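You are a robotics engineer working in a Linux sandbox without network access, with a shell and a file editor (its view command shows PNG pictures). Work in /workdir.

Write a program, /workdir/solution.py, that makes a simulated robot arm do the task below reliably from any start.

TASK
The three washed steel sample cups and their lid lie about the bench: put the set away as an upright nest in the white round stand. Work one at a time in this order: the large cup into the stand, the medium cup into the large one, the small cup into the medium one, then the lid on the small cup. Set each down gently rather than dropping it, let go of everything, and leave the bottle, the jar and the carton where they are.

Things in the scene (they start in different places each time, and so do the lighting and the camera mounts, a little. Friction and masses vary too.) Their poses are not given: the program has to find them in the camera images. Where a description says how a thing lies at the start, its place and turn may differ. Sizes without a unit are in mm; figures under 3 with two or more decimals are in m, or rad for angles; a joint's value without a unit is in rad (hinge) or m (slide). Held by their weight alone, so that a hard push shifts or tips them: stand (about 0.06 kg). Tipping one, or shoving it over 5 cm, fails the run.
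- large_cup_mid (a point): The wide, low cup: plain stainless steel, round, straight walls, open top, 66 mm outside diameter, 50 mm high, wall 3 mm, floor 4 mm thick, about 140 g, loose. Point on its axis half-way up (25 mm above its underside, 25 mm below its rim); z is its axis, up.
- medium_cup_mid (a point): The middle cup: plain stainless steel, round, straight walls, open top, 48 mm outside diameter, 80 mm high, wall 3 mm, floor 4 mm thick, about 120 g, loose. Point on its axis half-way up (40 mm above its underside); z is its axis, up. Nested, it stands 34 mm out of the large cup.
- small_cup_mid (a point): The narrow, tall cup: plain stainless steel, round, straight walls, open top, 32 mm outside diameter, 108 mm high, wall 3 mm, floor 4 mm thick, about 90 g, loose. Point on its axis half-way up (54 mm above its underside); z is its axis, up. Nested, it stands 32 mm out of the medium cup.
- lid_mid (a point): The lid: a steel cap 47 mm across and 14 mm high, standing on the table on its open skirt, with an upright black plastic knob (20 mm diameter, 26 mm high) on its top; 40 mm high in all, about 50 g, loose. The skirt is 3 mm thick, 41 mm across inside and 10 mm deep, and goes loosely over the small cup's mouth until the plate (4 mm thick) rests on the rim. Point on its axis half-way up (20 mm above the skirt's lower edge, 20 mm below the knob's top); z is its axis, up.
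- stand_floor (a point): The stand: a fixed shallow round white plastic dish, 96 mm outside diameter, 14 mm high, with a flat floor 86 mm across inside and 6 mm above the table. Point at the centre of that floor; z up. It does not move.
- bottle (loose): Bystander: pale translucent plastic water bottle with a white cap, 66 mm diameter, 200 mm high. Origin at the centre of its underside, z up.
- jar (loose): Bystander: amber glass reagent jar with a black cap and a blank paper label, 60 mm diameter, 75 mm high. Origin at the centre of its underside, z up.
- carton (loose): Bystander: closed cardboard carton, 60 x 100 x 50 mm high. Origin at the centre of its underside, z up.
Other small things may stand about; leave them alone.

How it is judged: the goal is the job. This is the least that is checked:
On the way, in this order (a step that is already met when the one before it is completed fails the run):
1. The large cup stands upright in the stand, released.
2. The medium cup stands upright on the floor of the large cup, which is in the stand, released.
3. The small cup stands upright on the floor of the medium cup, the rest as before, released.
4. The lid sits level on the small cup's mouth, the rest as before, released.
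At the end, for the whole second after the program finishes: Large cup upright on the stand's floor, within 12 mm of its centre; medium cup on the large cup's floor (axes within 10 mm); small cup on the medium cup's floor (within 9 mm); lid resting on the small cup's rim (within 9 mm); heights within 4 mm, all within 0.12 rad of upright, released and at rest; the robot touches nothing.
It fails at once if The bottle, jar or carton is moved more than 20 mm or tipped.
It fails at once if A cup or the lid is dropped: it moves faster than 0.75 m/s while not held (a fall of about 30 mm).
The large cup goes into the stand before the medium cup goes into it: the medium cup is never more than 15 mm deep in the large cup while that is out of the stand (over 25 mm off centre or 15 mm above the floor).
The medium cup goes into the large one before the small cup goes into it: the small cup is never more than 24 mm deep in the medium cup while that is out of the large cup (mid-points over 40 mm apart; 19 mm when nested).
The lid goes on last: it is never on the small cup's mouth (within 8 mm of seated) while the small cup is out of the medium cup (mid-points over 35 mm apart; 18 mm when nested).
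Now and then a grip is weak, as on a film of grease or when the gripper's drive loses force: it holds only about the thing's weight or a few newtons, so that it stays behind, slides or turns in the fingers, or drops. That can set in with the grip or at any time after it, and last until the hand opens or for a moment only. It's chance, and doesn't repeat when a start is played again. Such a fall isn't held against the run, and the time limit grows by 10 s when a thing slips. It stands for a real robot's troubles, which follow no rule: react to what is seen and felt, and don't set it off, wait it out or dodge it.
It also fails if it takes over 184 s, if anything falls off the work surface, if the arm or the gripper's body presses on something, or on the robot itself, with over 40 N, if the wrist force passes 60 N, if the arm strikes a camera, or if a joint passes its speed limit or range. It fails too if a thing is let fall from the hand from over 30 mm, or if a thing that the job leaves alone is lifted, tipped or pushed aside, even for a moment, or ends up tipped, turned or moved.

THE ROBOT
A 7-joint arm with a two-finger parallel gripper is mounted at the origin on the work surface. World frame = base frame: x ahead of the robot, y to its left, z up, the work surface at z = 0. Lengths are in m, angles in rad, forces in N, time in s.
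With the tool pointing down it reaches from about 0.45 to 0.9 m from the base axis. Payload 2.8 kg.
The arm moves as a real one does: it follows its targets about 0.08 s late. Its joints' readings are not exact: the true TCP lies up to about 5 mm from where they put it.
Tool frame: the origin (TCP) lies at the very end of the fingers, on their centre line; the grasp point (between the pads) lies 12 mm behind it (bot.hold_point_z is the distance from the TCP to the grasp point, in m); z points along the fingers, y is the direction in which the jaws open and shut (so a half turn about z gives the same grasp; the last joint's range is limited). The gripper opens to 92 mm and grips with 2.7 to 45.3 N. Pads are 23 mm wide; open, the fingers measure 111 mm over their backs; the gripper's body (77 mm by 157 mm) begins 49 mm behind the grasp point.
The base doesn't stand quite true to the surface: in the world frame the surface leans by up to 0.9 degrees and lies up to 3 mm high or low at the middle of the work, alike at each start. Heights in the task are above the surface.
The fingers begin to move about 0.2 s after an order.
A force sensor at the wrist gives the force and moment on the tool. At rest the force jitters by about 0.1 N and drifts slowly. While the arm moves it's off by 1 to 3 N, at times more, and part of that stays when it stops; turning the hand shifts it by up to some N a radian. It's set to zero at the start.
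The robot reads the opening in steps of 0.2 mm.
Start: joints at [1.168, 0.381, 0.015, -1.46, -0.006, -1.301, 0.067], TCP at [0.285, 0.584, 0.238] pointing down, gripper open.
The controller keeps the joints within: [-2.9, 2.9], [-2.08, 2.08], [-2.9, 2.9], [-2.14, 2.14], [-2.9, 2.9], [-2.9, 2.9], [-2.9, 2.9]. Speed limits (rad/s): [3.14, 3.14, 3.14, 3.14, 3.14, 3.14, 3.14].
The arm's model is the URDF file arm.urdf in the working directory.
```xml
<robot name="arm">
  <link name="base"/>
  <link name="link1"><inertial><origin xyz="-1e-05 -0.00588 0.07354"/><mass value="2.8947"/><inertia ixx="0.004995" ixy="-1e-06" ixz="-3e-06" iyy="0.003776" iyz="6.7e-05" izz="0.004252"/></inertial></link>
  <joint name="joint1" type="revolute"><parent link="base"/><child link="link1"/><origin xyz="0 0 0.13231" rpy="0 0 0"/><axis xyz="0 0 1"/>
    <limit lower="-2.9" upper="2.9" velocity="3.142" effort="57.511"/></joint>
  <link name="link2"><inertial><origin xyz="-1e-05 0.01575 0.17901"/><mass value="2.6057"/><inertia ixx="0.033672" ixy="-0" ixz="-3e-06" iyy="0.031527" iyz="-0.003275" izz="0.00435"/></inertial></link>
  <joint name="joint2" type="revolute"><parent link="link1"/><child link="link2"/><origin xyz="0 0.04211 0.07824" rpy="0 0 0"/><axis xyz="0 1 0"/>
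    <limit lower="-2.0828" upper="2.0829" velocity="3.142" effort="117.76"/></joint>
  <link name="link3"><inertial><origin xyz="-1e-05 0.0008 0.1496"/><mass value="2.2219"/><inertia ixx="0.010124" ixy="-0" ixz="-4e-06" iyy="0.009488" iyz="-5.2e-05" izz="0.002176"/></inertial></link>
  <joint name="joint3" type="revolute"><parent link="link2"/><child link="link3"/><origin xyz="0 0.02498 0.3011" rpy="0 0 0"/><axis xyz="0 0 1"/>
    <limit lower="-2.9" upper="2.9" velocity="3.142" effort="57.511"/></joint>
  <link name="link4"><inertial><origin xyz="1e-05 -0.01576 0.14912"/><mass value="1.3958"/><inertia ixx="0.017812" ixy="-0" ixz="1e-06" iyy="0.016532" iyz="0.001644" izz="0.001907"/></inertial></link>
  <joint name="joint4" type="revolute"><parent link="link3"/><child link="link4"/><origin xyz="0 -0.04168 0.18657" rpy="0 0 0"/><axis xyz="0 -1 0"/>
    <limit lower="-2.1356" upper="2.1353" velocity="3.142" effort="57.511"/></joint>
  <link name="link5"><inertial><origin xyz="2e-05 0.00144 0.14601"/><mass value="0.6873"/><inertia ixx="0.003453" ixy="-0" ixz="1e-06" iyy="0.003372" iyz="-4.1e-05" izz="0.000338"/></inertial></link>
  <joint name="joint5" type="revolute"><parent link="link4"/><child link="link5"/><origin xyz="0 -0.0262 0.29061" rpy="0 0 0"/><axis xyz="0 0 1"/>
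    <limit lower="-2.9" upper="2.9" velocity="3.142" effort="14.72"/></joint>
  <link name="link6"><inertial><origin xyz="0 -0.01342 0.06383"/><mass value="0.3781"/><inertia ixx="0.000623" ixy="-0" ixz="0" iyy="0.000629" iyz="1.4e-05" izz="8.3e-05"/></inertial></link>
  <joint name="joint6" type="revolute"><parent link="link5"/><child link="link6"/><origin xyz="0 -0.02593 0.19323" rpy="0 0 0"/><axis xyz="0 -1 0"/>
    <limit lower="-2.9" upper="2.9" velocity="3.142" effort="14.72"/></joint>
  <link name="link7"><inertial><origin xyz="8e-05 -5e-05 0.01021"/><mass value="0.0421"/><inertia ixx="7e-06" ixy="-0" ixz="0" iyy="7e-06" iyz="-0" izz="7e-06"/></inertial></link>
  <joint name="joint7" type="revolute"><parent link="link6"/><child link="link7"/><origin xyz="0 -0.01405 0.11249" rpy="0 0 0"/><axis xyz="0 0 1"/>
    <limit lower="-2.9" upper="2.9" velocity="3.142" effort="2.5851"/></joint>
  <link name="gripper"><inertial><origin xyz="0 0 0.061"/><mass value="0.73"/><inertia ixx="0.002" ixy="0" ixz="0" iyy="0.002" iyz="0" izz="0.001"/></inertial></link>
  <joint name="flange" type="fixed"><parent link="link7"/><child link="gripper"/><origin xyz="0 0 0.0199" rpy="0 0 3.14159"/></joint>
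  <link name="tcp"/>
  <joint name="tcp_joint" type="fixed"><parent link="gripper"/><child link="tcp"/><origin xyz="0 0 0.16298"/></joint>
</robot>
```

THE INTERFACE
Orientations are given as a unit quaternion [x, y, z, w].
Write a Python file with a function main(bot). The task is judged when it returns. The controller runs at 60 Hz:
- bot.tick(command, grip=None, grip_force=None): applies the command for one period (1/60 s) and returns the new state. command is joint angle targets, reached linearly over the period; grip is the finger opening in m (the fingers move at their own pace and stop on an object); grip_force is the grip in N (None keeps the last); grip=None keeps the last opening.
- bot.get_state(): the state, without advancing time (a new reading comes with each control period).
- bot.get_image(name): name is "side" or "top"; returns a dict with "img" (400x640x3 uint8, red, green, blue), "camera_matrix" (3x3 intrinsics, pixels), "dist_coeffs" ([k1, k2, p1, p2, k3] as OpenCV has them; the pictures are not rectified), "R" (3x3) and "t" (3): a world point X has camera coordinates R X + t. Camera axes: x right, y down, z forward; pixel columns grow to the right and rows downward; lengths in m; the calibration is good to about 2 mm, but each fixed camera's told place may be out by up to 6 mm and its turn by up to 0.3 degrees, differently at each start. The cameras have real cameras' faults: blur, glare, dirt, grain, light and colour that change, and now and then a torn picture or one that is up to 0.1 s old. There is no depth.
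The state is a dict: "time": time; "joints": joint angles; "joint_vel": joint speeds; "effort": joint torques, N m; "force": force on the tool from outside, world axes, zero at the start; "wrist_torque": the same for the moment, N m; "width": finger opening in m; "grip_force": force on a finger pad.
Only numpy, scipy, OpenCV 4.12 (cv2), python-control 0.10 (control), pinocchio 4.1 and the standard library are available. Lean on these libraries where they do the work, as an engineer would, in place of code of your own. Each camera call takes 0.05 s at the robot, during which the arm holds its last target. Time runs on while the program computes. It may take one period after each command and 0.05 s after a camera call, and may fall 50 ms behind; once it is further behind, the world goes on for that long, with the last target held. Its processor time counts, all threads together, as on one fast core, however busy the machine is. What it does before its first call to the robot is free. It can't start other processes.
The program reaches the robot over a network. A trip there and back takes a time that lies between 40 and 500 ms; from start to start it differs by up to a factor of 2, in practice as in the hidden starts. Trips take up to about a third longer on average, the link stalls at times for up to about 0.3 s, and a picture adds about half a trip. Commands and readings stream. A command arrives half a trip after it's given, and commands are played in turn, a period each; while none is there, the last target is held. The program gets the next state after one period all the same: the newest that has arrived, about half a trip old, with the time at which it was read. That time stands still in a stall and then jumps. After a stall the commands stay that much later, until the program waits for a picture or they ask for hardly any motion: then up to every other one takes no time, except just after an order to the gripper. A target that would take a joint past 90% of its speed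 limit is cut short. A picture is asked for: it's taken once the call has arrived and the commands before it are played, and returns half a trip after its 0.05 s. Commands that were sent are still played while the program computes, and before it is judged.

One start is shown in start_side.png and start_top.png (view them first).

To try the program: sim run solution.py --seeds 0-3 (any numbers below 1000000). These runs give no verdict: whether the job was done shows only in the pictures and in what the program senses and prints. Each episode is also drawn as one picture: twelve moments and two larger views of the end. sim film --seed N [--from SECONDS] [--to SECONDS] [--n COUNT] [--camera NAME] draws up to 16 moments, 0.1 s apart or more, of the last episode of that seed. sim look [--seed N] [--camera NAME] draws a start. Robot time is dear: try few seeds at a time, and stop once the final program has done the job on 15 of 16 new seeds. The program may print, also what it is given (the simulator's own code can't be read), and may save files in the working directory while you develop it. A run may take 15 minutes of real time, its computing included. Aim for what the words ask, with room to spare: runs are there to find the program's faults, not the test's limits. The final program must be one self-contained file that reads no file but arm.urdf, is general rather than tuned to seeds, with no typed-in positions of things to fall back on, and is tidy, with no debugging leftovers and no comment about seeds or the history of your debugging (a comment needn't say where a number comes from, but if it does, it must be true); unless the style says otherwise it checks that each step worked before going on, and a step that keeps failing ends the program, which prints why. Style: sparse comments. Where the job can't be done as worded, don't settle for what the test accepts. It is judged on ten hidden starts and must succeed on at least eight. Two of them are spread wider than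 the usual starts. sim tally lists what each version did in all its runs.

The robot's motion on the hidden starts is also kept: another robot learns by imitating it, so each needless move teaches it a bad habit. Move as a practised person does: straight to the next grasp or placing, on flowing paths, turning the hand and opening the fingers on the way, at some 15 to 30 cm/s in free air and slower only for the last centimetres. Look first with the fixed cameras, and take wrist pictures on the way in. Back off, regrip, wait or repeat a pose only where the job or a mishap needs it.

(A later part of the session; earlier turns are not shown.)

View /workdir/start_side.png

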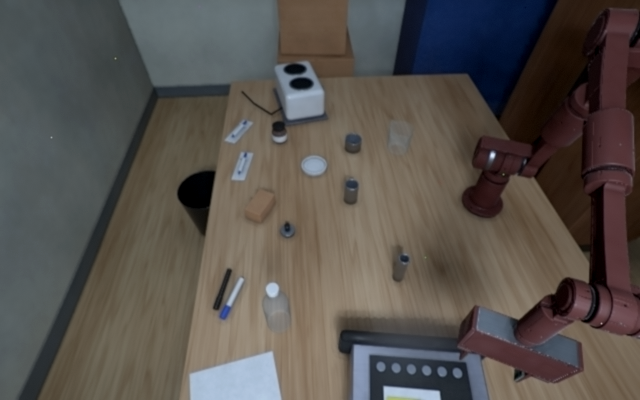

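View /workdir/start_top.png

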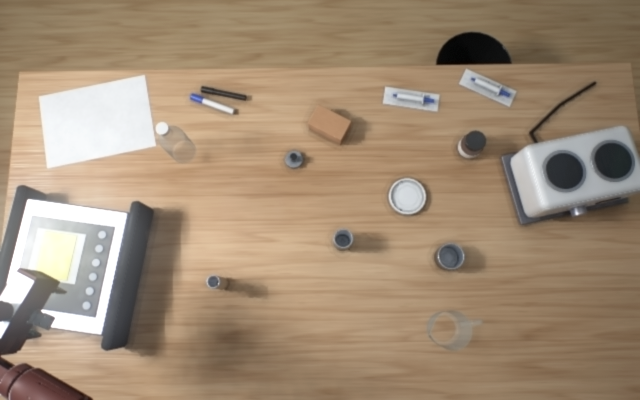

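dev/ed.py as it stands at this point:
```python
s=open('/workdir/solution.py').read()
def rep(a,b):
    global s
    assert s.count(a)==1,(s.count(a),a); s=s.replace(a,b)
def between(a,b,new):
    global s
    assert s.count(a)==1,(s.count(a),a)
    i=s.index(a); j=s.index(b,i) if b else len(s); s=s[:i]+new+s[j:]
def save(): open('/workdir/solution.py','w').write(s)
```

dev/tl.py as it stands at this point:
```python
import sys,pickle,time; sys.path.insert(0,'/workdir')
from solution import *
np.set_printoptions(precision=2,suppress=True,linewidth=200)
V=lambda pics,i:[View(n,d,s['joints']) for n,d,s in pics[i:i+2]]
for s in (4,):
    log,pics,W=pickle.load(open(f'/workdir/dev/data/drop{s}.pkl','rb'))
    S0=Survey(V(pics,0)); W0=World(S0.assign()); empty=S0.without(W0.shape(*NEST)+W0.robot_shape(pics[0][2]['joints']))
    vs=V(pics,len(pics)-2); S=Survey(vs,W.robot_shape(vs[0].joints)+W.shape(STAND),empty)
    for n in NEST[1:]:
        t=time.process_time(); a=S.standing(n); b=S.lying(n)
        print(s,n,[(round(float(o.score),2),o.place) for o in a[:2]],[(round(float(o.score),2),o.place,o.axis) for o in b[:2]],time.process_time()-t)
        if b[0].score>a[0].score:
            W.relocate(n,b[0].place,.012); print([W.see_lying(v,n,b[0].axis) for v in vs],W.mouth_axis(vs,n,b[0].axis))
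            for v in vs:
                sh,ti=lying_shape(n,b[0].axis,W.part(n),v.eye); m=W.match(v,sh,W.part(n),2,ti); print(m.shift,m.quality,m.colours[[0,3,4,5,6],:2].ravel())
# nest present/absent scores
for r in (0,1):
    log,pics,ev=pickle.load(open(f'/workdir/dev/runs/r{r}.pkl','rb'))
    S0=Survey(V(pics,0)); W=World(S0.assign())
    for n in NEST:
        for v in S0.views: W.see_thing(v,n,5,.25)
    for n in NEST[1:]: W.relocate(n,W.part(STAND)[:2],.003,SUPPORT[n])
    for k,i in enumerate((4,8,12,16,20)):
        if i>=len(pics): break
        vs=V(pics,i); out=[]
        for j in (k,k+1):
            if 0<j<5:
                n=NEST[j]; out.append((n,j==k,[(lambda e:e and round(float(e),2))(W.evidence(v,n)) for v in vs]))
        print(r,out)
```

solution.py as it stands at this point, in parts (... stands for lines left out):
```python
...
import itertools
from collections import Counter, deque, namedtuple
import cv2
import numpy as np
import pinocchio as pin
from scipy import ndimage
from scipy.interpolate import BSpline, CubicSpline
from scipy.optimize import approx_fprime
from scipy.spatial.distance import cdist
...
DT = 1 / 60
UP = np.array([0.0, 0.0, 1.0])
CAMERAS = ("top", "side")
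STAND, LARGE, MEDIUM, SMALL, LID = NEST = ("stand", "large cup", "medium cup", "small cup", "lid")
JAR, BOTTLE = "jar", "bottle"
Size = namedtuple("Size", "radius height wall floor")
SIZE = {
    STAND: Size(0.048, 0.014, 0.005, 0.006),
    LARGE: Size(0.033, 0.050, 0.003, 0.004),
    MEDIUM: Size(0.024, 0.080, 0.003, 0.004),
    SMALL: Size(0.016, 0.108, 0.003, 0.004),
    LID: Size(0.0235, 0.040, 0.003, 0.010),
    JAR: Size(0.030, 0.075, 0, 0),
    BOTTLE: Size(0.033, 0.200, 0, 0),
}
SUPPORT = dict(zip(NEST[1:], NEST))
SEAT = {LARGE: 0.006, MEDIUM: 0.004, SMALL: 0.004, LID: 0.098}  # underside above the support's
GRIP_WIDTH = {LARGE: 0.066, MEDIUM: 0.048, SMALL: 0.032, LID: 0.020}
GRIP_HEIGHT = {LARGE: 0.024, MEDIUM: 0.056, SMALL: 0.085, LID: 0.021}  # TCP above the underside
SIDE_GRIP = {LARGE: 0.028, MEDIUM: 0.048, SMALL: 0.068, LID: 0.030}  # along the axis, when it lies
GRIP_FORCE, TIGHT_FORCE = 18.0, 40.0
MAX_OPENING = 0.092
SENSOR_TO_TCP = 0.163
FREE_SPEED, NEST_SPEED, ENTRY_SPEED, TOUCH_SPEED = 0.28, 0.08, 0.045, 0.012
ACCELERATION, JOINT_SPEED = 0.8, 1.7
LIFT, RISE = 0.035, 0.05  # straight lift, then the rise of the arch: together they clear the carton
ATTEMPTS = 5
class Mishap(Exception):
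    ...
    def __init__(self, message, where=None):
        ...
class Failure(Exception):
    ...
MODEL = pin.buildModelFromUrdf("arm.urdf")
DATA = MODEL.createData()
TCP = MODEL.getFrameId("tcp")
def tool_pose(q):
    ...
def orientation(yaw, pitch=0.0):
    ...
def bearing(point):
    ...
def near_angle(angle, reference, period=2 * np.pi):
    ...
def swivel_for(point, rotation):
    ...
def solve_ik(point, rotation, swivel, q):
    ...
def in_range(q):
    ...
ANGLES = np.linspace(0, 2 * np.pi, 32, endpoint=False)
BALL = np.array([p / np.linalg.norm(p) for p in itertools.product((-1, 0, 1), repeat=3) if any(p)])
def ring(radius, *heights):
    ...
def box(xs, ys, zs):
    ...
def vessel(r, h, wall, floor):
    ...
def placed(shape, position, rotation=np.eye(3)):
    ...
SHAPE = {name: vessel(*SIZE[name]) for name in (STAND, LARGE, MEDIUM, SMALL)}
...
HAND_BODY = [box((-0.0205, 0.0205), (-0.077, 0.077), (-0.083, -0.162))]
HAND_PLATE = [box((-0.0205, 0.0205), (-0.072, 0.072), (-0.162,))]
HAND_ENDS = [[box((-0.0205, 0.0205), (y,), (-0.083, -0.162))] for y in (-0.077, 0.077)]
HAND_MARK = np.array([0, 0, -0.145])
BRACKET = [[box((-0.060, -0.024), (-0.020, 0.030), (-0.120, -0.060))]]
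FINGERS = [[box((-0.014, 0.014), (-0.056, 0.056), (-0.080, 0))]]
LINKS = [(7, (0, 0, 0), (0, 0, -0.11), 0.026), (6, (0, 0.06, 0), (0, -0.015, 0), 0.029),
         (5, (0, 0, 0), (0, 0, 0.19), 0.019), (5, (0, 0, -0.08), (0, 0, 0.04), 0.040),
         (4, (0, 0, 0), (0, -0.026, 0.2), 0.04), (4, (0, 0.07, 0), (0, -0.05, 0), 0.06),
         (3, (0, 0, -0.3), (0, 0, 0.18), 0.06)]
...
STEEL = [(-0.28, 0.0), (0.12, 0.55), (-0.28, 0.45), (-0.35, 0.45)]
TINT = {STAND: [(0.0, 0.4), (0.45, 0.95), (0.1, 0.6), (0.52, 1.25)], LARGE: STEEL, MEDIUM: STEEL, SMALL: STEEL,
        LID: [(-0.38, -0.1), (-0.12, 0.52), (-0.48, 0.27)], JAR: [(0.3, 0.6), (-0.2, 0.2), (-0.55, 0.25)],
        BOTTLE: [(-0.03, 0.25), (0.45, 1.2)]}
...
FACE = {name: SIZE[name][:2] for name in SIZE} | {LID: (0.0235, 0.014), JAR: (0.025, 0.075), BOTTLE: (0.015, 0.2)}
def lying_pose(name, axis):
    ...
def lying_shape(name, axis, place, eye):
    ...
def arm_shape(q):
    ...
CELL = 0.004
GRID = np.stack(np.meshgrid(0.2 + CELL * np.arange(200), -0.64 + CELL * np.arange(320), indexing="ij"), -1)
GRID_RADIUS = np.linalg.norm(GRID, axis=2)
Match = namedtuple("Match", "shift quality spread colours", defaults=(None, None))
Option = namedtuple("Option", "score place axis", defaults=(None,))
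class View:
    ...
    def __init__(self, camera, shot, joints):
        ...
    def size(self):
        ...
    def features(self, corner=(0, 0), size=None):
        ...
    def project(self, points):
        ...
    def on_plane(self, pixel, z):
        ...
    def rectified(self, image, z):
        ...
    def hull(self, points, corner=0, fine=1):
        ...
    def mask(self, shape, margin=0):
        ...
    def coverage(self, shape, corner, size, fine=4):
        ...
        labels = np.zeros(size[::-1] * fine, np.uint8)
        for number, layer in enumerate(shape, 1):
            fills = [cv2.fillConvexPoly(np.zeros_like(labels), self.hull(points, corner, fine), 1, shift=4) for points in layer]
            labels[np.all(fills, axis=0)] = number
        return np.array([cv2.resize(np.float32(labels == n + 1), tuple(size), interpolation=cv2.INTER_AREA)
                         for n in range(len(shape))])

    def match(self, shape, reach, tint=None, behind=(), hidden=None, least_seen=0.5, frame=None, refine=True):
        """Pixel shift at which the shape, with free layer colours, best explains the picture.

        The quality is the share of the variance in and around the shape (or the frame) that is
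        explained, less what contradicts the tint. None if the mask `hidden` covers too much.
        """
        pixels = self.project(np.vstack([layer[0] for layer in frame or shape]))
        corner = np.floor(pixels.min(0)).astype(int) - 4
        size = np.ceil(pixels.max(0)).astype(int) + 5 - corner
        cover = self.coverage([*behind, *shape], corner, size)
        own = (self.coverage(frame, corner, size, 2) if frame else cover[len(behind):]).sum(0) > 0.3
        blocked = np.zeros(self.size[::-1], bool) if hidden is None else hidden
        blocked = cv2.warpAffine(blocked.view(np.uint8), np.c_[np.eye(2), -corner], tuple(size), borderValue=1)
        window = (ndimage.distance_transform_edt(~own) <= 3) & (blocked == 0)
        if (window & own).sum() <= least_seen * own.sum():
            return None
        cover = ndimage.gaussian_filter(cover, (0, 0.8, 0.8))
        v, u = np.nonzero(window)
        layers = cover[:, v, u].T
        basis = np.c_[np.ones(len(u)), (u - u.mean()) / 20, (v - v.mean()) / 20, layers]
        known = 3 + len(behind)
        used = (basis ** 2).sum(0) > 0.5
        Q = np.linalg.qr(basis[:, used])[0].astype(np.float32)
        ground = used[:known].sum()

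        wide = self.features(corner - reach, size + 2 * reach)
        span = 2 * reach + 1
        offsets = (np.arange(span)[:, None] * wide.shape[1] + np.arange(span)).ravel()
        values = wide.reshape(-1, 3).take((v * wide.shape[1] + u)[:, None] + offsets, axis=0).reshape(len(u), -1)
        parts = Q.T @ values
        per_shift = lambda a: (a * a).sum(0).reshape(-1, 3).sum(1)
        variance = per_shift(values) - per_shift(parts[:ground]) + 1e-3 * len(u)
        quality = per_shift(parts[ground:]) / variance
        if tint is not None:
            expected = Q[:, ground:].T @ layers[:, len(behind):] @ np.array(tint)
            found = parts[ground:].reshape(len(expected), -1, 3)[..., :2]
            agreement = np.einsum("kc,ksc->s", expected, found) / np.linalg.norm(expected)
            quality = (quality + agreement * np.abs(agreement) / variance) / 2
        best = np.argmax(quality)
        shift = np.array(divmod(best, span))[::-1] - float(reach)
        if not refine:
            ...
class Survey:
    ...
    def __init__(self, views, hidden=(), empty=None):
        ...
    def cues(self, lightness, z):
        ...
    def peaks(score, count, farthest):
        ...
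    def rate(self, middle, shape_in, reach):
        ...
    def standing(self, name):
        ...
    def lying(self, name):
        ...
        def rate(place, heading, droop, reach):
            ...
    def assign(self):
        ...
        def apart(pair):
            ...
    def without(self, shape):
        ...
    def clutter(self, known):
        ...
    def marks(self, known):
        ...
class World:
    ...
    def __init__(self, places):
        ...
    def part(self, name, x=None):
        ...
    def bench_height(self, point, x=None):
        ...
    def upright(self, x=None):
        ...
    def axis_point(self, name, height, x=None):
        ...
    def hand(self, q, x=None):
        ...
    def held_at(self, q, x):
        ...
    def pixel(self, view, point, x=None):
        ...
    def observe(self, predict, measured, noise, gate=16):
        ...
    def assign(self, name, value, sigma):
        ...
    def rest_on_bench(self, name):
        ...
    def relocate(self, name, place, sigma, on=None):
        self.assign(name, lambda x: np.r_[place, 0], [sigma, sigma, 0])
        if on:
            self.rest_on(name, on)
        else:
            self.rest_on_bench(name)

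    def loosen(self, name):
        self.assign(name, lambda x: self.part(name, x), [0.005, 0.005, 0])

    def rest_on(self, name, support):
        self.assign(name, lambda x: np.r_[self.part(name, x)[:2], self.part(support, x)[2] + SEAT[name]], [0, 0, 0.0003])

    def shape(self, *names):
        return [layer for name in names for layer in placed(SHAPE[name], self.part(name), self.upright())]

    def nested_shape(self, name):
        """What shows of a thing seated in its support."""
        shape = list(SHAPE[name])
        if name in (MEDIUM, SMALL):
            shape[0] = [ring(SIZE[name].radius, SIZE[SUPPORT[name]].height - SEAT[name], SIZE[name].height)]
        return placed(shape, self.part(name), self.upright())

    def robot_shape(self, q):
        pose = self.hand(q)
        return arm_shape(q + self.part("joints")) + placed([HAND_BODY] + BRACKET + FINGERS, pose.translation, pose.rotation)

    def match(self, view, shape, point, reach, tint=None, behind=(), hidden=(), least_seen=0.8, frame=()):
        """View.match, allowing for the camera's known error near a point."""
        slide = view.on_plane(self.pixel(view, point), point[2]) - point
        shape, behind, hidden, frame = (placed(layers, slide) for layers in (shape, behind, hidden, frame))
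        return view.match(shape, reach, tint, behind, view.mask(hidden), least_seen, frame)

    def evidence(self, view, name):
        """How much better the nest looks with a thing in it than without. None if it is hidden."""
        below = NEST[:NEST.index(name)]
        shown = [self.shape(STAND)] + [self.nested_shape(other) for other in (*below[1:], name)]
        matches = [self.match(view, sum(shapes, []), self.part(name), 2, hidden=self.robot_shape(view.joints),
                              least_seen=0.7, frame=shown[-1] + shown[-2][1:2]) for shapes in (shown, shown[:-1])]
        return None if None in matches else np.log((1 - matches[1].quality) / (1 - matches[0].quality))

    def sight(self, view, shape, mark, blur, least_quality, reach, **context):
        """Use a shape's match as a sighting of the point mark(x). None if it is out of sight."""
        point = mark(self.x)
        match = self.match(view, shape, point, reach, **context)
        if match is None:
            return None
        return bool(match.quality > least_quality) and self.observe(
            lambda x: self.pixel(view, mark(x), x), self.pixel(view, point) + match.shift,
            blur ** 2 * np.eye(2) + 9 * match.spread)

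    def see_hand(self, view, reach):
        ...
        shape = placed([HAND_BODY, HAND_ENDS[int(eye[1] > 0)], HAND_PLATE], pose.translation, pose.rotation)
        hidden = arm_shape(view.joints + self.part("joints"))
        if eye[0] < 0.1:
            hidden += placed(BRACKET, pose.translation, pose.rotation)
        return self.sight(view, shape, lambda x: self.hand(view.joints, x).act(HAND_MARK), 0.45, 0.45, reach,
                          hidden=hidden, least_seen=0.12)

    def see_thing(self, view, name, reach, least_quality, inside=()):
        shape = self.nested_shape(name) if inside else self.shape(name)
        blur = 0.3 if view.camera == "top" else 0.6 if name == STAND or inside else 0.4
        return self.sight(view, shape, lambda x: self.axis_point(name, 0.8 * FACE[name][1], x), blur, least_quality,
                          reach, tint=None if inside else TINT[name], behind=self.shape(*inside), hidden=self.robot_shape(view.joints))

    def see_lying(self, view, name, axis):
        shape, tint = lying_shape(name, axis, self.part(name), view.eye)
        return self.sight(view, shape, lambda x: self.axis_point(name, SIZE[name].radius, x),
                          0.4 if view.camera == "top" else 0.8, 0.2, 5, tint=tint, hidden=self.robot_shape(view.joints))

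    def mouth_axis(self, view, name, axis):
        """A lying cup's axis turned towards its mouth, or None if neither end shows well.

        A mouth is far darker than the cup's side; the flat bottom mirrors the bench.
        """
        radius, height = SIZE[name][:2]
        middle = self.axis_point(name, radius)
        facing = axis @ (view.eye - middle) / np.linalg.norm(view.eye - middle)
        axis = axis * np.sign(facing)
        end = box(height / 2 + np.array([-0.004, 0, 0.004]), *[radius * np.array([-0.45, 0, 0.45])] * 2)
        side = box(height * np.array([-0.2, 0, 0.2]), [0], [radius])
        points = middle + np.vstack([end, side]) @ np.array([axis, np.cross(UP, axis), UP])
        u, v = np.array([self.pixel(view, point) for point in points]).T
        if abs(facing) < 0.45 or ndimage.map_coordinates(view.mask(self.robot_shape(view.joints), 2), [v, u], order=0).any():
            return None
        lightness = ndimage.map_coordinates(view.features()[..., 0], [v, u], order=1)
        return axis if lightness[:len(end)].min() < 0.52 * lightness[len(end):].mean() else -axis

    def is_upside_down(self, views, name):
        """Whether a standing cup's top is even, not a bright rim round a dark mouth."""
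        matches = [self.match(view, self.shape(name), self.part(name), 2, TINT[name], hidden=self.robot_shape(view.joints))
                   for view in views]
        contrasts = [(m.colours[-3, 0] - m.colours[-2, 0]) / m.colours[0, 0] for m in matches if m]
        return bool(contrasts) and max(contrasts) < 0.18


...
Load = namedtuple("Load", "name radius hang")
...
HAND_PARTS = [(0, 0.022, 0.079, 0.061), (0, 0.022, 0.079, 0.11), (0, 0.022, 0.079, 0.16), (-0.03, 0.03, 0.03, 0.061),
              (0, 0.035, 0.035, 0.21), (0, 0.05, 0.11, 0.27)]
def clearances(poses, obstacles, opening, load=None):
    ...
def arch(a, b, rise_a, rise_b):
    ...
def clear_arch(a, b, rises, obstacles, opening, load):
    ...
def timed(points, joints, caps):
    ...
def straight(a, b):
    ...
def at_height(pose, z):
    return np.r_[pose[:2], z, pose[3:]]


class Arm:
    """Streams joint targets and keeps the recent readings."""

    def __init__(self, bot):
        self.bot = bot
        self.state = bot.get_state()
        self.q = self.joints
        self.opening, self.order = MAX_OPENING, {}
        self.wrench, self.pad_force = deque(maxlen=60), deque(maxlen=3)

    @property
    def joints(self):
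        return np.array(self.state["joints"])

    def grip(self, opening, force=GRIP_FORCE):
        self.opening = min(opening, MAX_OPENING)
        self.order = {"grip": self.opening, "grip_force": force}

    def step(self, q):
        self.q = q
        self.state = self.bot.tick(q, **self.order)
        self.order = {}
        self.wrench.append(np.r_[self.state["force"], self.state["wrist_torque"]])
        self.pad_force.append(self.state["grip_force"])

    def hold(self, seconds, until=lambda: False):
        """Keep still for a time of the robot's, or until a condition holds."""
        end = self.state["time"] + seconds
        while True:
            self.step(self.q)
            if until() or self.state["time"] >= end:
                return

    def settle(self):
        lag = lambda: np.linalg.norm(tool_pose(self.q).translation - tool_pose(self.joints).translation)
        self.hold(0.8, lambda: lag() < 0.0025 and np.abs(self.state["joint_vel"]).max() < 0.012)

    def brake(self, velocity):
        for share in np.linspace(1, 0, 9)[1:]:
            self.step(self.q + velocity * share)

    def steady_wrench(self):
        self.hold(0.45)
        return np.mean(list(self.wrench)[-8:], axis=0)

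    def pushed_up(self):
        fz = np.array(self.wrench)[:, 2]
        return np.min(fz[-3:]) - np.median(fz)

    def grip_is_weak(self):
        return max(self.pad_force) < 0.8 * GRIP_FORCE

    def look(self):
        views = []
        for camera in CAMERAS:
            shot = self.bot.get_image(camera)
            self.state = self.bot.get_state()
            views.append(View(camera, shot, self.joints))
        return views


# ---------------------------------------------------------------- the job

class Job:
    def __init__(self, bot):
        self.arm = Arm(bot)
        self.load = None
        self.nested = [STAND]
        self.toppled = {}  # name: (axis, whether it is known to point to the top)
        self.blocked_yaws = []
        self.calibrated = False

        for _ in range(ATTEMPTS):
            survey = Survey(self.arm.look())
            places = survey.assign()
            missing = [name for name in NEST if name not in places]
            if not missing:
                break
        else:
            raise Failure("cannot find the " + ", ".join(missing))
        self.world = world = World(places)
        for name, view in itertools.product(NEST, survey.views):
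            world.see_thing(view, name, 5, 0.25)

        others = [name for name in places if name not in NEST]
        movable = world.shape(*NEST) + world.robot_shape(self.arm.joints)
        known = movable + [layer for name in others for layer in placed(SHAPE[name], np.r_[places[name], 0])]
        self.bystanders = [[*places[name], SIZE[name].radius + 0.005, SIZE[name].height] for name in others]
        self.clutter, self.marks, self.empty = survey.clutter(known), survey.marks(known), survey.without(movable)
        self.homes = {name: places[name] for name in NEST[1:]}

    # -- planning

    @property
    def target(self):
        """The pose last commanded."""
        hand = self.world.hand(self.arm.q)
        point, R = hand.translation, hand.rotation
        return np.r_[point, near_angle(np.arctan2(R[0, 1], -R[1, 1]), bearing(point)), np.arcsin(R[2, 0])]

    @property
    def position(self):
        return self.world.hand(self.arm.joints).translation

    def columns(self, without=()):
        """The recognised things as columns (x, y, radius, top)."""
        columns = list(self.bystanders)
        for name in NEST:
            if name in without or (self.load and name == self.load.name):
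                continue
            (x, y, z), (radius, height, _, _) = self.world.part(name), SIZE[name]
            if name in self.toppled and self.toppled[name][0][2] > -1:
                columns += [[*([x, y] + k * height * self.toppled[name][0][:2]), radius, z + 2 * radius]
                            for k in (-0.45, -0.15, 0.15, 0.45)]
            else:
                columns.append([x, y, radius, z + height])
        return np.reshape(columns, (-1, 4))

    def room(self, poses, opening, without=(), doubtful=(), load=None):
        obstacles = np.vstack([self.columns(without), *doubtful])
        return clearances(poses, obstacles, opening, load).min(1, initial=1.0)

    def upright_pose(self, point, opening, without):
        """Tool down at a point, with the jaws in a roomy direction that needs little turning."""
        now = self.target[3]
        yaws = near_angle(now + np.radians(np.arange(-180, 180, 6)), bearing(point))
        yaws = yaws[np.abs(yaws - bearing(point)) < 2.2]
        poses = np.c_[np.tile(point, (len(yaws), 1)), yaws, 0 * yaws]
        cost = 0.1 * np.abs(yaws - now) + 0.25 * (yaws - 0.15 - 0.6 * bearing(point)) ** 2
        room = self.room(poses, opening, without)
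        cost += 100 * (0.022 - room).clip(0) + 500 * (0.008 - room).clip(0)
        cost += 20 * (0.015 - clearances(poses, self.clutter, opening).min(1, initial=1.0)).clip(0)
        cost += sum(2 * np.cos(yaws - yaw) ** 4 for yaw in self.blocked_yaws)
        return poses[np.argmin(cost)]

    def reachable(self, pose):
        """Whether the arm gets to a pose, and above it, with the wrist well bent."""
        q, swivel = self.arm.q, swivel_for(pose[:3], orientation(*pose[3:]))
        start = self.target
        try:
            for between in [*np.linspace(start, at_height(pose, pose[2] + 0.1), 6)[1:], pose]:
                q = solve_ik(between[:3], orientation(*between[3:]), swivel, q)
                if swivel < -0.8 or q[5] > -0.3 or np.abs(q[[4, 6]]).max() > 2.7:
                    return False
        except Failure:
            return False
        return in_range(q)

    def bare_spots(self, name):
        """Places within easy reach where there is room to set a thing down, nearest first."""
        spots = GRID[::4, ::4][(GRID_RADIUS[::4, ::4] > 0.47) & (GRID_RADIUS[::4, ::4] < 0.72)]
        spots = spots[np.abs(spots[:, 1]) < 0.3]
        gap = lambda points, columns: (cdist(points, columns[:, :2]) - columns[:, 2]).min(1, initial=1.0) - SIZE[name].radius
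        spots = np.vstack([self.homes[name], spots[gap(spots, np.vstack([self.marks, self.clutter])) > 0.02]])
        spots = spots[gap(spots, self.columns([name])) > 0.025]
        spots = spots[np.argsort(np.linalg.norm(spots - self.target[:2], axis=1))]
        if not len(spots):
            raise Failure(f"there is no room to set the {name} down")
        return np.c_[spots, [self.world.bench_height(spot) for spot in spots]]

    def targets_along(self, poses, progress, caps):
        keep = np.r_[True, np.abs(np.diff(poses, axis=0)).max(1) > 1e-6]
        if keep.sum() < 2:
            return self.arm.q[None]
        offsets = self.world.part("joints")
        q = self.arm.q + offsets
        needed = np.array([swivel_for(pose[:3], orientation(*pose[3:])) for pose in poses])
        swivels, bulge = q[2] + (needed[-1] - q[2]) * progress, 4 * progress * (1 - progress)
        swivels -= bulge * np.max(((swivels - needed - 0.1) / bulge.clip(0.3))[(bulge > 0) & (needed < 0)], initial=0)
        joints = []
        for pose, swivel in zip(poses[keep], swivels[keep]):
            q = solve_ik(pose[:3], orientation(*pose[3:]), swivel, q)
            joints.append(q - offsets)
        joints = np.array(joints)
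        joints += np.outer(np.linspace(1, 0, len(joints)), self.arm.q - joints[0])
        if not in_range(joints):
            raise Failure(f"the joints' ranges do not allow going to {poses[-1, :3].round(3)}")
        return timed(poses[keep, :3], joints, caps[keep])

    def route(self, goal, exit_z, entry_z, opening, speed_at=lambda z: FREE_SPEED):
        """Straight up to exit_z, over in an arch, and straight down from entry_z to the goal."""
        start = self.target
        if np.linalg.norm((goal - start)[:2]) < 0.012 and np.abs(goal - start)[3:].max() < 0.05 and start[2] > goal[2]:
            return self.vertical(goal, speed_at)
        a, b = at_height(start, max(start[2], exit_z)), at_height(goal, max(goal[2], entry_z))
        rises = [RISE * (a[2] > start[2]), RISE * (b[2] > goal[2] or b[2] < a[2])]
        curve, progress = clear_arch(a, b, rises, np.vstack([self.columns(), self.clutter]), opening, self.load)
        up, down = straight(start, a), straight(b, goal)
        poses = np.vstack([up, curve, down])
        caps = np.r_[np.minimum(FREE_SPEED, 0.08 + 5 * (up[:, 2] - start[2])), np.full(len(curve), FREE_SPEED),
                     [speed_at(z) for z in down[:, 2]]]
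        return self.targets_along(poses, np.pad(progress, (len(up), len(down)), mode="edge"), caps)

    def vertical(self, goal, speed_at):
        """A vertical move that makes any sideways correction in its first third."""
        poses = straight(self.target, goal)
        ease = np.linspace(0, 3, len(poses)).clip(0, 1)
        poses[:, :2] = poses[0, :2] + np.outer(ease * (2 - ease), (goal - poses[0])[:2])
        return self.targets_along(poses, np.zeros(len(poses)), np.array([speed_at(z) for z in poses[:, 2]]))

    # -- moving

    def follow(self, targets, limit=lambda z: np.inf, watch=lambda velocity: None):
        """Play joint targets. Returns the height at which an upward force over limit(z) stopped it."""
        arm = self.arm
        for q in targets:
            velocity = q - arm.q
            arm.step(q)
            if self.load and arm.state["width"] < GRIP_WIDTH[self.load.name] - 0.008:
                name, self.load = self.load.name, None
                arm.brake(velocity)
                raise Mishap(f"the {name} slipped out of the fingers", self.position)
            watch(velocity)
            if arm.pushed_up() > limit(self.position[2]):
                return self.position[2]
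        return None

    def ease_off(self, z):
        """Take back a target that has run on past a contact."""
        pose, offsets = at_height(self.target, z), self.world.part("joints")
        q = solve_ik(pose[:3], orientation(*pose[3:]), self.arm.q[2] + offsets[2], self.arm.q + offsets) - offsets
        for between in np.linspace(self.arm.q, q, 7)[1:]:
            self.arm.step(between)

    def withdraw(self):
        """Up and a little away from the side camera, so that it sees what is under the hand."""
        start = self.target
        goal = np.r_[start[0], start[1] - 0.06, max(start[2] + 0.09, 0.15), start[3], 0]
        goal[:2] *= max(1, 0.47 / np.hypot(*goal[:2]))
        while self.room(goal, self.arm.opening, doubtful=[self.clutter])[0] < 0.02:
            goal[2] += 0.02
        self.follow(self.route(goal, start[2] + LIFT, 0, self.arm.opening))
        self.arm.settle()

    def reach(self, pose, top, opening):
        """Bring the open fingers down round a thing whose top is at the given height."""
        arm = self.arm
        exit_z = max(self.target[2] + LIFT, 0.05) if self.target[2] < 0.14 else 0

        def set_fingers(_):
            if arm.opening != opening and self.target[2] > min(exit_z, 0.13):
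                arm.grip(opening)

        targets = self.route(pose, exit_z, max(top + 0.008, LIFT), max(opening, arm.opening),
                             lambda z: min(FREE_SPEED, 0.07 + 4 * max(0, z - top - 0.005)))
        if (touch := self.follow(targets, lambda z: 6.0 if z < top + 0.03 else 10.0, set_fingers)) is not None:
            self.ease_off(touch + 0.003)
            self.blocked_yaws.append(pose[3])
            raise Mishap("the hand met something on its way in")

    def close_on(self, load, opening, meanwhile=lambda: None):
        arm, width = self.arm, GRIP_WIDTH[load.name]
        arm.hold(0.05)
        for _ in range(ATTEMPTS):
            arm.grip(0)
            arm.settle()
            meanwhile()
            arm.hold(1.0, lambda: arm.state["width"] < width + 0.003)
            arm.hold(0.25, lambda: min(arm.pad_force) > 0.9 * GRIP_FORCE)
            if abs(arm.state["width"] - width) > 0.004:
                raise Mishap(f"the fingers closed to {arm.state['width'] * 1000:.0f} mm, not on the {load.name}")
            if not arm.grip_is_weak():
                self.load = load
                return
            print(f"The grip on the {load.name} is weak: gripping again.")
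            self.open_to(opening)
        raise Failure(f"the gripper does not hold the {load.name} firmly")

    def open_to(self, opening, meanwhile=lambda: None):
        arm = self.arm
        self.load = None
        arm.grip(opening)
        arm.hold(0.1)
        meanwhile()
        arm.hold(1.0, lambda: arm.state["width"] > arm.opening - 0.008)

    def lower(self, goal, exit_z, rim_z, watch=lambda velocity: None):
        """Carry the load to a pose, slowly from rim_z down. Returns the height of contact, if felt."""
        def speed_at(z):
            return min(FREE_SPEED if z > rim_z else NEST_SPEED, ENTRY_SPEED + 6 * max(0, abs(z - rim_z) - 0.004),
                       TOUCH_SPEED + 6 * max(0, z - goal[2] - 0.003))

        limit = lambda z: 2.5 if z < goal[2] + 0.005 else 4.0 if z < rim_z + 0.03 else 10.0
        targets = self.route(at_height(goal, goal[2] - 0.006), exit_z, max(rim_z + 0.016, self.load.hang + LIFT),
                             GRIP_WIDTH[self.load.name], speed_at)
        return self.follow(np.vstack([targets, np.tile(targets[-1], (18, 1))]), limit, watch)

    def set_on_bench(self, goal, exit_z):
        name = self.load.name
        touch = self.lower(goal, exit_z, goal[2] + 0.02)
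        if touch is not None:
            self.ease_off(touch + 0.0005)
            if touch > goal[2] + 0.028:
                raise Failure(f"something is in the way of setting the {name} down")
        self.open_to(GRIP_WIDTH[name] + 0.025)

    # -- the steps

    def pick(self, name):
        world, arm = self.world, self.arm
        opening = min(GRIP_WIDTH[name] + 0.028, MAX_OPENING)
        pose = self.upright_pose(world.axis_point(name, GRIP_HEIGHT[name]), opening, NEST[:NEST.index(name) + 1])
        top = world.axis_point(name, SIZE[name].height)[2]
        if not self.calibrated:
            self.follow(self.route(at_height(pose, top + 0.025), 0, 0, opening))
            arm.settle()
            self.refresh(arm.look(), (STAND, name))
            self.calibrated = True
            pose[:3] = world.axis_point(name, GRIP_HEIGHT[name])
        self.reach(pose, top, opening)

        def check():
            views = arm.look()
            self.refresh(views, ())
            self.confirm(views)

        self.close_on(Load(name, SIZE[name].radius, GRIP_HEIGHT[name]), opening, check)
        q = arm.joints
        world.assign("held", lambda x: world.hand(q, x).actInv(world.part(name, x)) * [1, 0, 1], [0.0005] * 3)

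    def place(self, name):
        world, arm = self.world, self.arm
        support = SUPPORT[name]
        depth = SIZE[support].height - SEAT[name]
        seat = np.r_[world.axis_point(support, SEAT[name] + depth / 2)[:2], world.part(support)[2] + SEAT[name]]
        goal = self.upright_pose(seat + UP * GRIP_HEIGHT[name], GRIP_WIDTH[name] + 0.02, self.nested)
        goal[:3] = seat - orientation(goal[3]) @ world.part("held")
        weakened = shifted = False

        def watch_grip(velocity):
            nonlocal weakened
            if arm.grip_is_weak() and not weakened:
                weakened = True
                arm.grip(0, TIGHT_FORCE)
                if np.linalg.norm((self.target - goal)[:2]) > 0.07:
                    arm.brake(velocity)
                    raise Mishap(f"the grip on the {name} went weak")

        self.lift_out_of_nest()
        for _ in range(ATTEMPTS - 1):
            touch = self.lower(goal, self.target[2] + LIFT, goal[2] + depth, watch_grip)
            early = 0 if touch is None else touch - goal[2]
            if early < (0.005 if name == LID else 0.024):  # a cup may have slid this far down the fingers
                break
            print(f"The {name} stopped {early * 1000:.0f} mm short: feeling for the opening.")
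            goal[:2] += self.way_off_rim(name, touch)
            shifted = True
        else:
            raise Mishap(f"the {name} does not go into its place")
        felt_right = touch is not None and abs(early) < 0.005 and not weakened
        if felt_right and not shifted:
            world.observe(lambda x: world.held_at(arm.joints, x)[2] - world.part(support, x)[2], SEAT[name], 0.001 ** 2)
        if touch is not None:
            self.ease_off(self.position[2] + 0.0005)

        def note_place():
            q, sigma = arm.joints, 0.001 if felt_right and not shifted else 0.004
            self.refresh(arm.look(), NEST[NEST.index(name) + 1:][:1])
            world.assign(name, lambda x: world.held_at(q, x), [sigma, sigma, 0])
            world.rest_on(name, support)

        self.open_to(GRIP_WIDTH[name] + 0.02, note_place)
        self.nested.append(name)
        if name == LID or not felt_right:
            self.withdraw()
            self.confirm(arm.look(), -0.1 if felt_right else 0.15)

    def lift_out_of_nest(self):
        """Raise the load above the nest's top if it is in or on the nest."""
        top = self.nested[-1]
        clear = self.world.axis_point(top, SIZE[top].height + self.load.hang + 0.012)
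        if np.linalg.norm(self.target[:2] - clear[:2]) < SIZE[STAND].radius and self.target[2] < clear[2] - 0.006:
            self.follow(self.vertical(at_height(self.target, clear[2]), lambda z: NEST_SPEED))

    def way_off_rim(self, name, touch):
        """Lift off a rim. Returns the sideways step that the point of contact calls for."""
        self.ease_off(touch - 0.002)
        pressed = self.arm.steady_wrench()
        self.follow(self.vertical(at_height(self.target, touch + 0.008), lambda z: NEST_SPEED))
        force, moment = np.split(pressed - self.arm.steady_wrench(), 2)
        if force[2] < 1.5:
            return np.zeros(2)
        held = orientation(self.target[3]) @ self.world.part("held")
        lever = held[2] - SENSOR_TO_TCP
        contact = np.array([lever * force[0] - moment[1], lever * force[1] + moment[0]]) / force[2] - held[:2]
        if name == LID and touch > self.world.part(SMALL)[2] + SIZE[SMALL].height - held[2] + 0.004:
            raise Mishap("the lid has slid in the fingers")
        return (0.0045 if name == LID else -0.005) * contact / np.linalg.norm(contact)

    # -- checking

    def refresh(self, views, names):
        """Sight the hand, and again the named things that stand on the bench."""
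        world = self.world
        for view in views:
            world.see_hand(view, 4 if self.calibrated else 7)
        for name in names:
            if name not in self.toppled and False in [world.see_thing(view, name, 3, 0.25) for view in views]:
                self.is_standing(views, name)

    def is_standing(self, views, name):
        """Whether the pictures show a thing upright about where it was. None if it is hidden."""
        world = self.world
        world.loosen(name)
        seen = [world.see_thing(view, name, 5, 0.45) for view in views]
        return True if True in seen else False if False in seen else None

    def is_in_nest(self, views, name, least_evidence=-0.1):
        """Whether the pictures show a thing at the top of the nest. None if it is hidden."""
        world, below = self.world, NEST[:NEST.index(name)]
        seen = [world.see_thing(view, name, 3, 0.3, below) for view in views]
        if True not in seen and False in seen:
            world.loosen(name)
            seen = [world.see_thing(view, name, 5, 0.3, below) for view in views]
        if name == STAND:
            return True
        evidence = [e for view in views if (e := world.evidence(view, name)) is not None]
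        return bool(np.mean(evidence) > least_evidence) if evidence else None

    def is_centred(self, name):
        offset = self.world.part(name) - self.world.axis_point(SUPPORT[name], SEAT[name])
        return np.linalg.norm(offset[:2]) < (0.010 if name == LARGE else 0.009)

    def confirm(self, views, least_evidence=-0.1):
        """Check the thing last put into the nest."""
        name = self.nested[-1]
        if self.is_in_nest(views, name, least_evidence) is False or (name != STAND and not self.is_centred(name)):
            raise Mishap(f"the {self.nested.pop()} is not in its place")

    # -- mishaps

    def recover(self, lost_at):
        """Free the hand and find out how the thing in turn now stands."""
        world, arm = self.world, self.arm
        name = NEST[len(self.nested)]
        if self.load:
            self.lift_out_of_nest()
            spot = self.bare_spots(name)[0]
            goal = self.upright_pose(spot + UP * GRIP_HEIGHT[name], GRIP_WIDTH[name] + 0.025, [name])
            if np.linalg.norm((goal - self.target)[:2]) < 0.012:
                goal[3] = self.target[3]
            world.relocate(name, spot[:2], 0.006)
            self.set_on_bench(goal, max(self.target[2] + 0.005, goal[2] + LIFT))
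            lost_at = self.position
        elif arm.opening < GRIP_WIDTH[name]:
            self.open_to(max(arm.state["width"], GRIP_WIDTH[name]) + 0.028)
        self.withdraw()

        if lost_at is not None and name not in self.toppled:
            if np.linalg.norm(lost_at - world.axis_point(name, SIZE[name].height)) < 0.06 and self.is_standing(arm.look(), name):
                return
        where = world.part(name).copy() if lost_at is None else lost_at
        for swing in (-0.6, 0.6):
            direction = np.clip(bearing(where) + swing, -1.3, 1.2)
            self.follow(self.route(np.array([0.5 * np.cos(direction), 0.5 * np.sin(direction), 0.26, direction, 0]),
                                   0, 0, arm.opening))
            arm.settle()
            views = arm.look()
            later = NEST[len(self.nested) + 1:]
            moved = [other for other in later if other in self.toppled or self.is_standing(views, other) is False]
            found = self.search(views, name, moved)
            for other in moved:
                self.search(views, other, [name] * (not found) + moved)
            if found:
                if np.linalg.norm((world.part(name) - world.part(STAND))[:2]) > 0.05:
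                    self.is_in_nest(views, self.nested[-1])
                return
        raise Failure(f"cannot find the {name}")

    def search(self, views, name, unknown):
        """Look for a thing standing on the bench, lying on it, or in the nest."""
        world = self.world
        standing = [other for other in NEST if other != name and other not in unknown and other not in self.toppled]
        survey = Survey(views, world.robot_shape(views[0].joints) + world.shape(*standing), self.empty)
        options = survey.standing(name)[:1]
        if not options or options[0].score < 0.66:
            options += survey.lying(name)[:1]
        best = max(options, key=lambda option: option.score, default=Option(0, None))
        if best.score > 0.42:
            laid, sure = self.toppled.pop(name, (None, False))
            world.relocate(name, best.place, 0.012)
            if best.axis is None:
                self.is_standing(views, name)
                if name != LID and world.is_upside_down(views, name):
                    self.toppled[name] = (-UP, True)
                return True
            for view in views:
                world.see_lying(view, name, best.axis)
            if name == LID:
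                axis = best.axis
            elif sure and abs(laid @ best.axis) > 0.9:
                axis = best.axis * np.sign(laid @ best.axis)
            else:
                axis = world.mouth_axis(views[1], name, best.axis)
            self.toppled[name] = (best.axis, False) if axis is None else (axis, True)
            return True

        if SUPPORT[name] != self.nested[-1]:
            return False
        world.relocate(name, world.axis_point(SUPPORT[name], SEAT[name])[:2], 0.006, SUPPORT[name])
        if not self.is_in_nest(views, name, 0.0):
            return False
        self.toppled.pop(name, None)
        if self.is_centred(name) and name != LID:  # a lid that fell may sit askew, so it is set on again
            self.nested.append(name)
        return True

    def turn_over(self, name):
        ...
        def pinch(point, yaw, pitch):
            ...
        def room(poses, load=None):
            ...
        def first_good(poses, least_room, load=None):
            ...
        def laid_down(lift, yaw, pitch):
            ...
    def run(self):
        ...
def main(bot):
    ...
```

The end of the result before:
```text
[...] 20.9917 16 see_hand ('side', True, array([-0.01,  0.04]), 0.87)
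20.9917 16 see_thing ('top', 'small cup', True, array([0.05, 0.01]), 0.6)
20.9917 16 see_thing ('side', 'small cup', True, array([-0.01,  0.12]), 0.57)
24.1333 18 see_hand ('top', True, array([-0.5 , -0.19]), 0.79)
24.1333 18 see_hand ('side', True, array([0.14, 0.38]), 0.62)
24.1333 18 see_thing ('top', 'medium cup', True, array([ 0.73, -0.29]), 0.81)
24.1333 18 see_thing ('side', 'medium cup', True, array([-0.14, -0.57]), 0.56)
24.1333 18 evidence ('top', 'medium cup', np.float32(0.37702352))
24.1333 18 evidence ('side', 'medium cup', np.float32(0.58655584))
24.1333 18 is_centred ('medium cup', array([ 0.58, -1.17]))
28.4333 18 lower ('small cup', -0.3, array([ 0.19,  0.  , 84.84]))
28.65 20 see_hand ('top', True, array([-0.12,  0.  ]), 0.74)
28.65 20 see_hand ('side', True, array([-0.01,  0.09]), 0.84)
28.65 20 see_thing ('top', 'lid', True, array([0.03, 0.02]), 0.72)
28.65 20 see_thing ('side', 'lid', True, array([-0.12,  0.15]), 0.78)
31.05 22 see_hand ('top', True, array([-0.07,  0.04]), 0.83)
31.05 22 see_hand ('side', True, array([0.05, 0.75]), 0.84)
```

```bash
cd /workdir; export OMP_NUM_THREADS=1 OPENBLAS_NUM_THREADS=1; python - <<'E'
import sys; sys.path.insert(0,'dev')
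from ed import *
between("    def nested_shape(","    def robot_shape",'''    def nested_shape(self, name):
        """What shows of a thing seated in its support."""
        shape = list(SHAPE[name])
        if name in (MEDIUM, SMALL):
            shape[0] = [ring(SIZE[name].radius, SIZE[SUPPORT[name]].height - SEAT[name], SIZE[name].height)]
        return placed(shape, self.part(name), self.upright())

    def nest_shape(self, top):
        return [layer for name in NEST[:NEST.index(top) + 1] for layer in self.nested_shape(name)]

''')
between("    def match(self, view, shape, point","    def sight(",'''    def slide(self, view, point):
        """The sideways shift of a point that makes up for the camera's known error there."""
        return view.on_plane(self.pixel(view, point), point[2]) - point

    def match(self, view, shape, point, reach, tint=None, hidden=None, least_seen=0.8, frame=(), refine=True):
        slide = self.slide(view, point)
        hidden = placed(self.robot_shape(view.joints) if hidden is None else hidden, slide)
        return view.match(placed(shape, slide), reach, tint, view.mask(hidden), least_seen, placed(frame, slide), refine)

    def evidence(self, view, name):
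        """How much better the nest looks with a thing in it than without. None if it is hidden."""
        frame = self.nested_shape(name) + self.nested_shape(SUPPORT[name])[1:2]
        with_it, without = (self.match(view, self.nest_shape(top), self.part(name), 2, least_seen=0.7, frame=frame, refine=False)
                            for top in (name, SUPPORT[name]))
        return with_it and without and np.log((1 - without.quality) / (1 - with_it.quality))

    def find_in_nest(self, views, name):
        """Move a thing about in its support until the whole nest fits the pictures best."""
        support, place = SUPPORT[name], self.part(name).copy()
        below, own = self.nest_shape(support), self.nested_shape(name)
        frame = below[-len(SHAPE[support]):][1:2] + [[own[0][0] + shift] for shift in ring(0.006, 0)[::8]] + own
        context = [(view, self.slide(view, place), view.mask(self.robot_shape(view.joints), 2)) for view in views]

        def misfit(offset):
            matches = [view.match(placed(below + placed(own, offset), slide), 0, None, hidden, 0.7, placed(frame, slide), False)
                       for view, slide, hidden in context]
            return sum(np.log(1 - match.quality) for match in matches if match) + 500 * offset @ offset

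        offset = np.zeros(3)
        for step in (0.005, 0.005, 0.0025, 0.0012):
            offset = min([offset, *(offset + ring(step, 0)[::4])], key=misfit)
        self.relocate(name, (place + offset)[:2], 0.0015, support)

''')
between("    def see_thing(","    def mouth_axis",'''    def see_thing(self, view, name, reach, least_quality):
        blur = 0.3 if view.camera == "top" else 0.6 if name == STAND else 0.4
        return self.sight(view, self.shape(name), lambda x: self.axis_point(name, 0.8 * FACE[name][1], x), blur,
                          least_quality, reach, tint=TINT[name])

    def see_nest(self, views, nested):
        """Find the nest again, in case it was shoved as a whole."""
        self.loosen(*nested)
        for view in views:
            self.sight(view, self.nest_shape(nested[-1]), lambda x: self.part(STAND, x), 0.5, 0.5, 4)

    def see_lying(self, view, name, axis):
        shape, tint = lying_shape(name, axis, self.part(name), view.eye)
        return self.sight(view, shape, lambda x: self.axis_point(name, SIZE[name].radius, x),
                          0.4 if view.camera == "top" else 0.8, 0.2, 5, tint=tint)

''')
between("    def loosen(","    def rest_on(",'''    def loosen(self, *names):
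        """Allow for some things having been shifted together."""
        for axis in (0, 1):
            states = [self.at[name].start + axis for name in names]
            self.P[np.ix_(states, states)] += 0.005 ** 2

''')
rep('''2, TINT[name], hidden=self.robot_shape(view.joints))
                   for view in views]''','''2, TINT[name]) for view in views]''')
# View.match without `behind`
rep("tint=None, behind=(), hidden=None, least_seen=0.5","tint=None, hidden=None, least_seen=0.5")
rep("self.coverage([*behind, *shape], corner, size)","self.coverage(shape, corner, size)")
rep("else cover[len(behind):])","else cover)")
rep('''        known = 3 + len(behind)
''','')
rep('''        ground = used[:known].sum()
''','')
rep("layers[:, len(behind):] @","layers @")
import ed
ed.s=ed.s.replace("parts[:ground]","parts[:3]").replace("parts[ground:]","parts[3:]").replace("Q[:, ground:]","Q[:, 3:]")
between("    def is_in_nest(","    # -- mishaps",'''    def is_in_nest(self, views, name, least_evidence):
        """Whether the pictures show a thing at the top of the nest. None if it is hidden."""
        evidence = [e for view in views if (e := self.world.evidence(view, name)) is not None]
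        return bool(np.mean(evidence) > least_evidence) if evidence else None

    def is_centred(self, name):
        offset = self.world.part(name) - self.world.axis_point(SUPPORT[name], SEAT[name])
        return np.linalg.norm(offset[:2]) < (0.011 if name == LARGE else 0.009)

    def confirm(self, views, felt_right=True):
        """Check the thing last put into the nest, more strictly if its set-down did not feel right."""
        name = self.nested[-1]
        if name == STAND:
            return
        if not felt_right:
            self.world.see_nest(views, self.nested)
            self.world.find_in_nest(views, name)
        shown = self.is_in_nest(views, name, -0.1 if felt_right else 0.15)
        if shown is False or not (felt_right or (shown and self.is_centred(name))):
            raise Mishap(f"the {self.nested.pop()} is not in its place")

''')
rep('''        felt_right = touch is not None and abs(early) < 0.005 and not weakened
        if felt_right and not shifted:''','''        felt_right = touch is not None and abs(early) < 0.005 and not (weakened or shifted)
        if felt_right:''')
rep('''            q, sigma = arm.joints, 0.001 if felt_right and not shifted else 0.004
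''','''            q = arm.joints
''')
rep("world.held_at(q, x), [sigma, sigma, 0])","world.held_at(q, x), [0.001, 0.001, 0])")
rep("self.confirm(arm.look(), -0.1 if felt_right else 0.15)","self.confirm(arm.look(), felt_right)")
rep('''            found = self.search(views, name, moved)
''','''            world.see_nest(views, self.nested)
            found = self.search(views, name, moved)
''')
rep('''                if np.linalg.norm((world.part(name) - world.part(STAND))[:2]) > 0.05:
                    self.is_in_nest(views, self.nested[-1])
''','')
rep('''0.006, SUPPORT[name])
        if not''','''0.006, SUPPORT[name])
        world.find_in_nest(views, name)
        if not''')
save()
E
cat > dev/tn.py <<'E'
import sys,pickle,copy,time; sys.path.insert(0,'/workdir')
from solution import *
np.set_printoptions(precision=1,suppress=True,linewidth=200)
for r in sys.argv[1:]:
    log,pics,ev=pickle.load(open(f'/workdir/dev/runs/r{r}.pkl','rb'))
    V=lambda i:[View(n,d,s['joints']) for n,d,s in pics[i-2:i]]
    W=World(Survey(V(2)).assign()); [W.see_thing(v,n,5,.25) for n in NEST for v in V(2)]
    for i in sorted({e[1] for e in ev if e[2]=='see_hand'})[:9]: [W.see_hand(v,6) for v in V(i)]
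    for e in ev:
        if e[2]=='lower' and e[3][1] is not None:
            n,_,held=e[3]; p=W.hand(pics[e[1]][2]['joints']).act(held/1e3)
            if np.linalg.norm((p-W.part(STAND))[:2])<.02: W.relocate(n,p[:2],.001,SUPPORT[n])
        if e[2]=='evidence' and e[3][0]=='top' and e[1]<26:
            n=e[3][1]; vs=V(e[1]); out=[]
            for off in ((0,0),(.005,-.004)):
                X=copy.deepcopy(W); X.see_nest(vs,NEST[:NEST.index(n)+1]); sh=(X.part(STAND)-W.part(STAND))[:2]*1e3
                X.part(n)[:2]+=off; t=time.process_time(); X.find_in_nest(vs,n); out.append((X.part(n)-W.part(n))[:2]*1e3)
            nx=NEST.index(n)+1; ab=None
            if nx<5:
                m=NEST[nx]; X=copy.deepcopy(W); X.relocate(m,W.part(n)[:2],.005,n); X.find_in_nest(vs,m); ab=[(lambda x:x and round(float(x),2))(X.evidence(v,m)) for v in vs]
            print(r,n,sh,*out,[(lambda x:x and round(float(x),2))(W.evidence(v,n)) for v in vs],'absent next',ab)
print(time.process_time()-t)
E
python dev/tn.py 100 101 102 > dev/o1 & python dev/tn.py 103 104 > dev/o2 & python dev/tn.py 105 17; wait; cat dev/o1 dev/o2
```

```text
105 large cup [ 0.8 -0.1] [ 1.7 -1. ] [ 3.6 -7.7] [0.28, 0.5] absent next [-0.11, 0.42]
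105 large cup [ 0.8 -0.4] [ 2.6 -0.9] [ 2.3 -0.8] [0.33, 0.51] absent next [-0.13, 0.48]
105 large cup [0.7 0. ] [ 1.6 -0.9] [ 3.8 -8.4] [0.27, 0.53] absent next [-0.08, 0.41]
105 large cup [ 0.8 -0.3] [ 1.7 -1.2] [ 2.2 -0.7] [0.33, 0.53] absent next [-0.13, 0.51]
105 large cup [ 0.8 -0.1] [ 1.7 -1. ] [ 3.5 -7.6] [0.27, 0.5] absent next [-0.1, 0.42]
105 large cup [ 0.8 -0.2] [ 1.7 -1.1] [ 2.2 -1.8] [0.33, 0.57] absent next [-0.12, 0.45]
105 large cup [ 0.8 -0.1] [ 1.7 -1. ] [ 3.9 -8.5] [0.27, 0.51] absent next [-0.09, 0.42]
105 large cup [ 0.8 -0.1] [ 1.7 -1.1] [ 2.2 -0.6] [0.33, 0.58] absent next [-0.13, 0.43]
17 large cup [-0.3  0.6] [-1.1 -0.2] [-0.1  0.1] [0.58, None] absent next [0.04, None]
17 large cup [-1.2 -0.3] [ 0.8 -0.9] [ 1.3 -1.7] [0.46, 0.42] absent next [-0.28, -0.0]
17 large cup [0. 0.] [0. 0.] [ 5. -4.] [0.53, None] absent next [0.05, None]
17 medium cup [ 0.1 -1.4] [ 1.1 -2.3] [ 0.9 -2.8] [0.53, 0.52] absent next [-0.39, 0.09]
17 medium cup [ 0.6 -1.1] [ 0.7 -1.2] [ 1.  -1.6] [0.49, 0.46] absent next [-0.21, 0.18]
17 medium cup [ 1.2 -1.7] [ 1.4 -1.7] [ 1.6 -2.2] [0.67, 0.61] absent next [-0.63, -0.02]
1.5984410589999953
100 large cup [0.1 0.2] [ 1.  -0.6] [ 0.4 -0.3] [0.42, 0.61] absent next [0.15, None]
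100 large cup [0.3 0.2] [0.3 0. ] [ 0.5 -0.4] [0.42, 0.7] absent next [0.22, None]
100 medium cup [ 0.4 -0.3] [ 0.5 -0.4] [ 0.7 -0.9] [0.78, 0.34] absent next [-0.18, 0.19]
100 medium cup [ 1.8 -1.8] [ 0.9 -0.9] [ 1.4 -0.4] [0.59, 0.43] absent next [-0.26, 0.16]
101 large cup [ 0.1 -0.2] [ 2.  -2.2] [ 2.6 -2.6] [0.52, 1.04] absent next [-0.05, -0.17]
101 medium cup [ 0.8 -1.2] [ 0.2 -2.1] [-0.  -1.7] [0.33, 1.05] absent next [-0.19, 0.11]
101 small cup [ 0.6 -1.2] [-0.5 -1.4] [-0.2 -1.8] [0.21, 0.87] absent next [-0.32, -0.44]
101 lid [ 0.1 -3.8] [-2.4 -3.2] [-1.6 -3.6] [0.36, 0.6] absent next None
102 large cup [ 0.4 -0.1] [1.3 0.8] [2.  0.6] [0.44, 0.75] absent next [0.13, -0.21]
102 medium cup [ 0.1 -1. ] [-0.7 -1.9] [-0.9 -1.5] [0.59, 0.53] absent next [-0.09, 0.19]
102 small cup [ 0.3 -0.9] [ 0.3 -0.9] [ 0.1 -0.6] [0.26, 0.43] absent next [-0.71, -0.19]
102 lid [ 0.4 -3.8] [-0.5 -2.1] [-0.8 -5.1] [None, 0.58] absent next None
0.7578006429999995
103 large cup [1.4 1.9] [3.7 3. ] [3.6 2.3] [0.53, 0.6] absent next [-0.21, -0.01]
103 medium cup [1.2 1.5] [1.  0.2] [ 1. -0.] [0.72, 0.23] absent next [-0.42, 0.08]
103 small cup [1.  1.5] [ 1.7 -2.7] [ 2.  -2.6] [0.43, 0.31] absent next [-0.37, -0.31]
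103 lid [1.2 3.7] [0.2 2.6] [1.1 0.9] [None, 0.34] absent next None
104 large cup [2.3 2.2] [-1.2 -1.3] [-0.2 -1.8] [0.29, 0.53] absent next [0.06, None]
104 large cup [2.4 2.3] [-1.2 -1.3] [-1.  -1.8] [0.28, 0.75] absent next [0.21, None]
104 medium cup [ 0.3 -0.7] [-0.7 -1.6] [-0.8 -2.4] [0.57, 0.64] absent next [0.14, 0.09]
104 small cup [ 0.1 -1.5] [-0.8 -0.6] [-1.  -0.7] [None, 0.48] absent next [None, -0.4]
1.485210329000001
```

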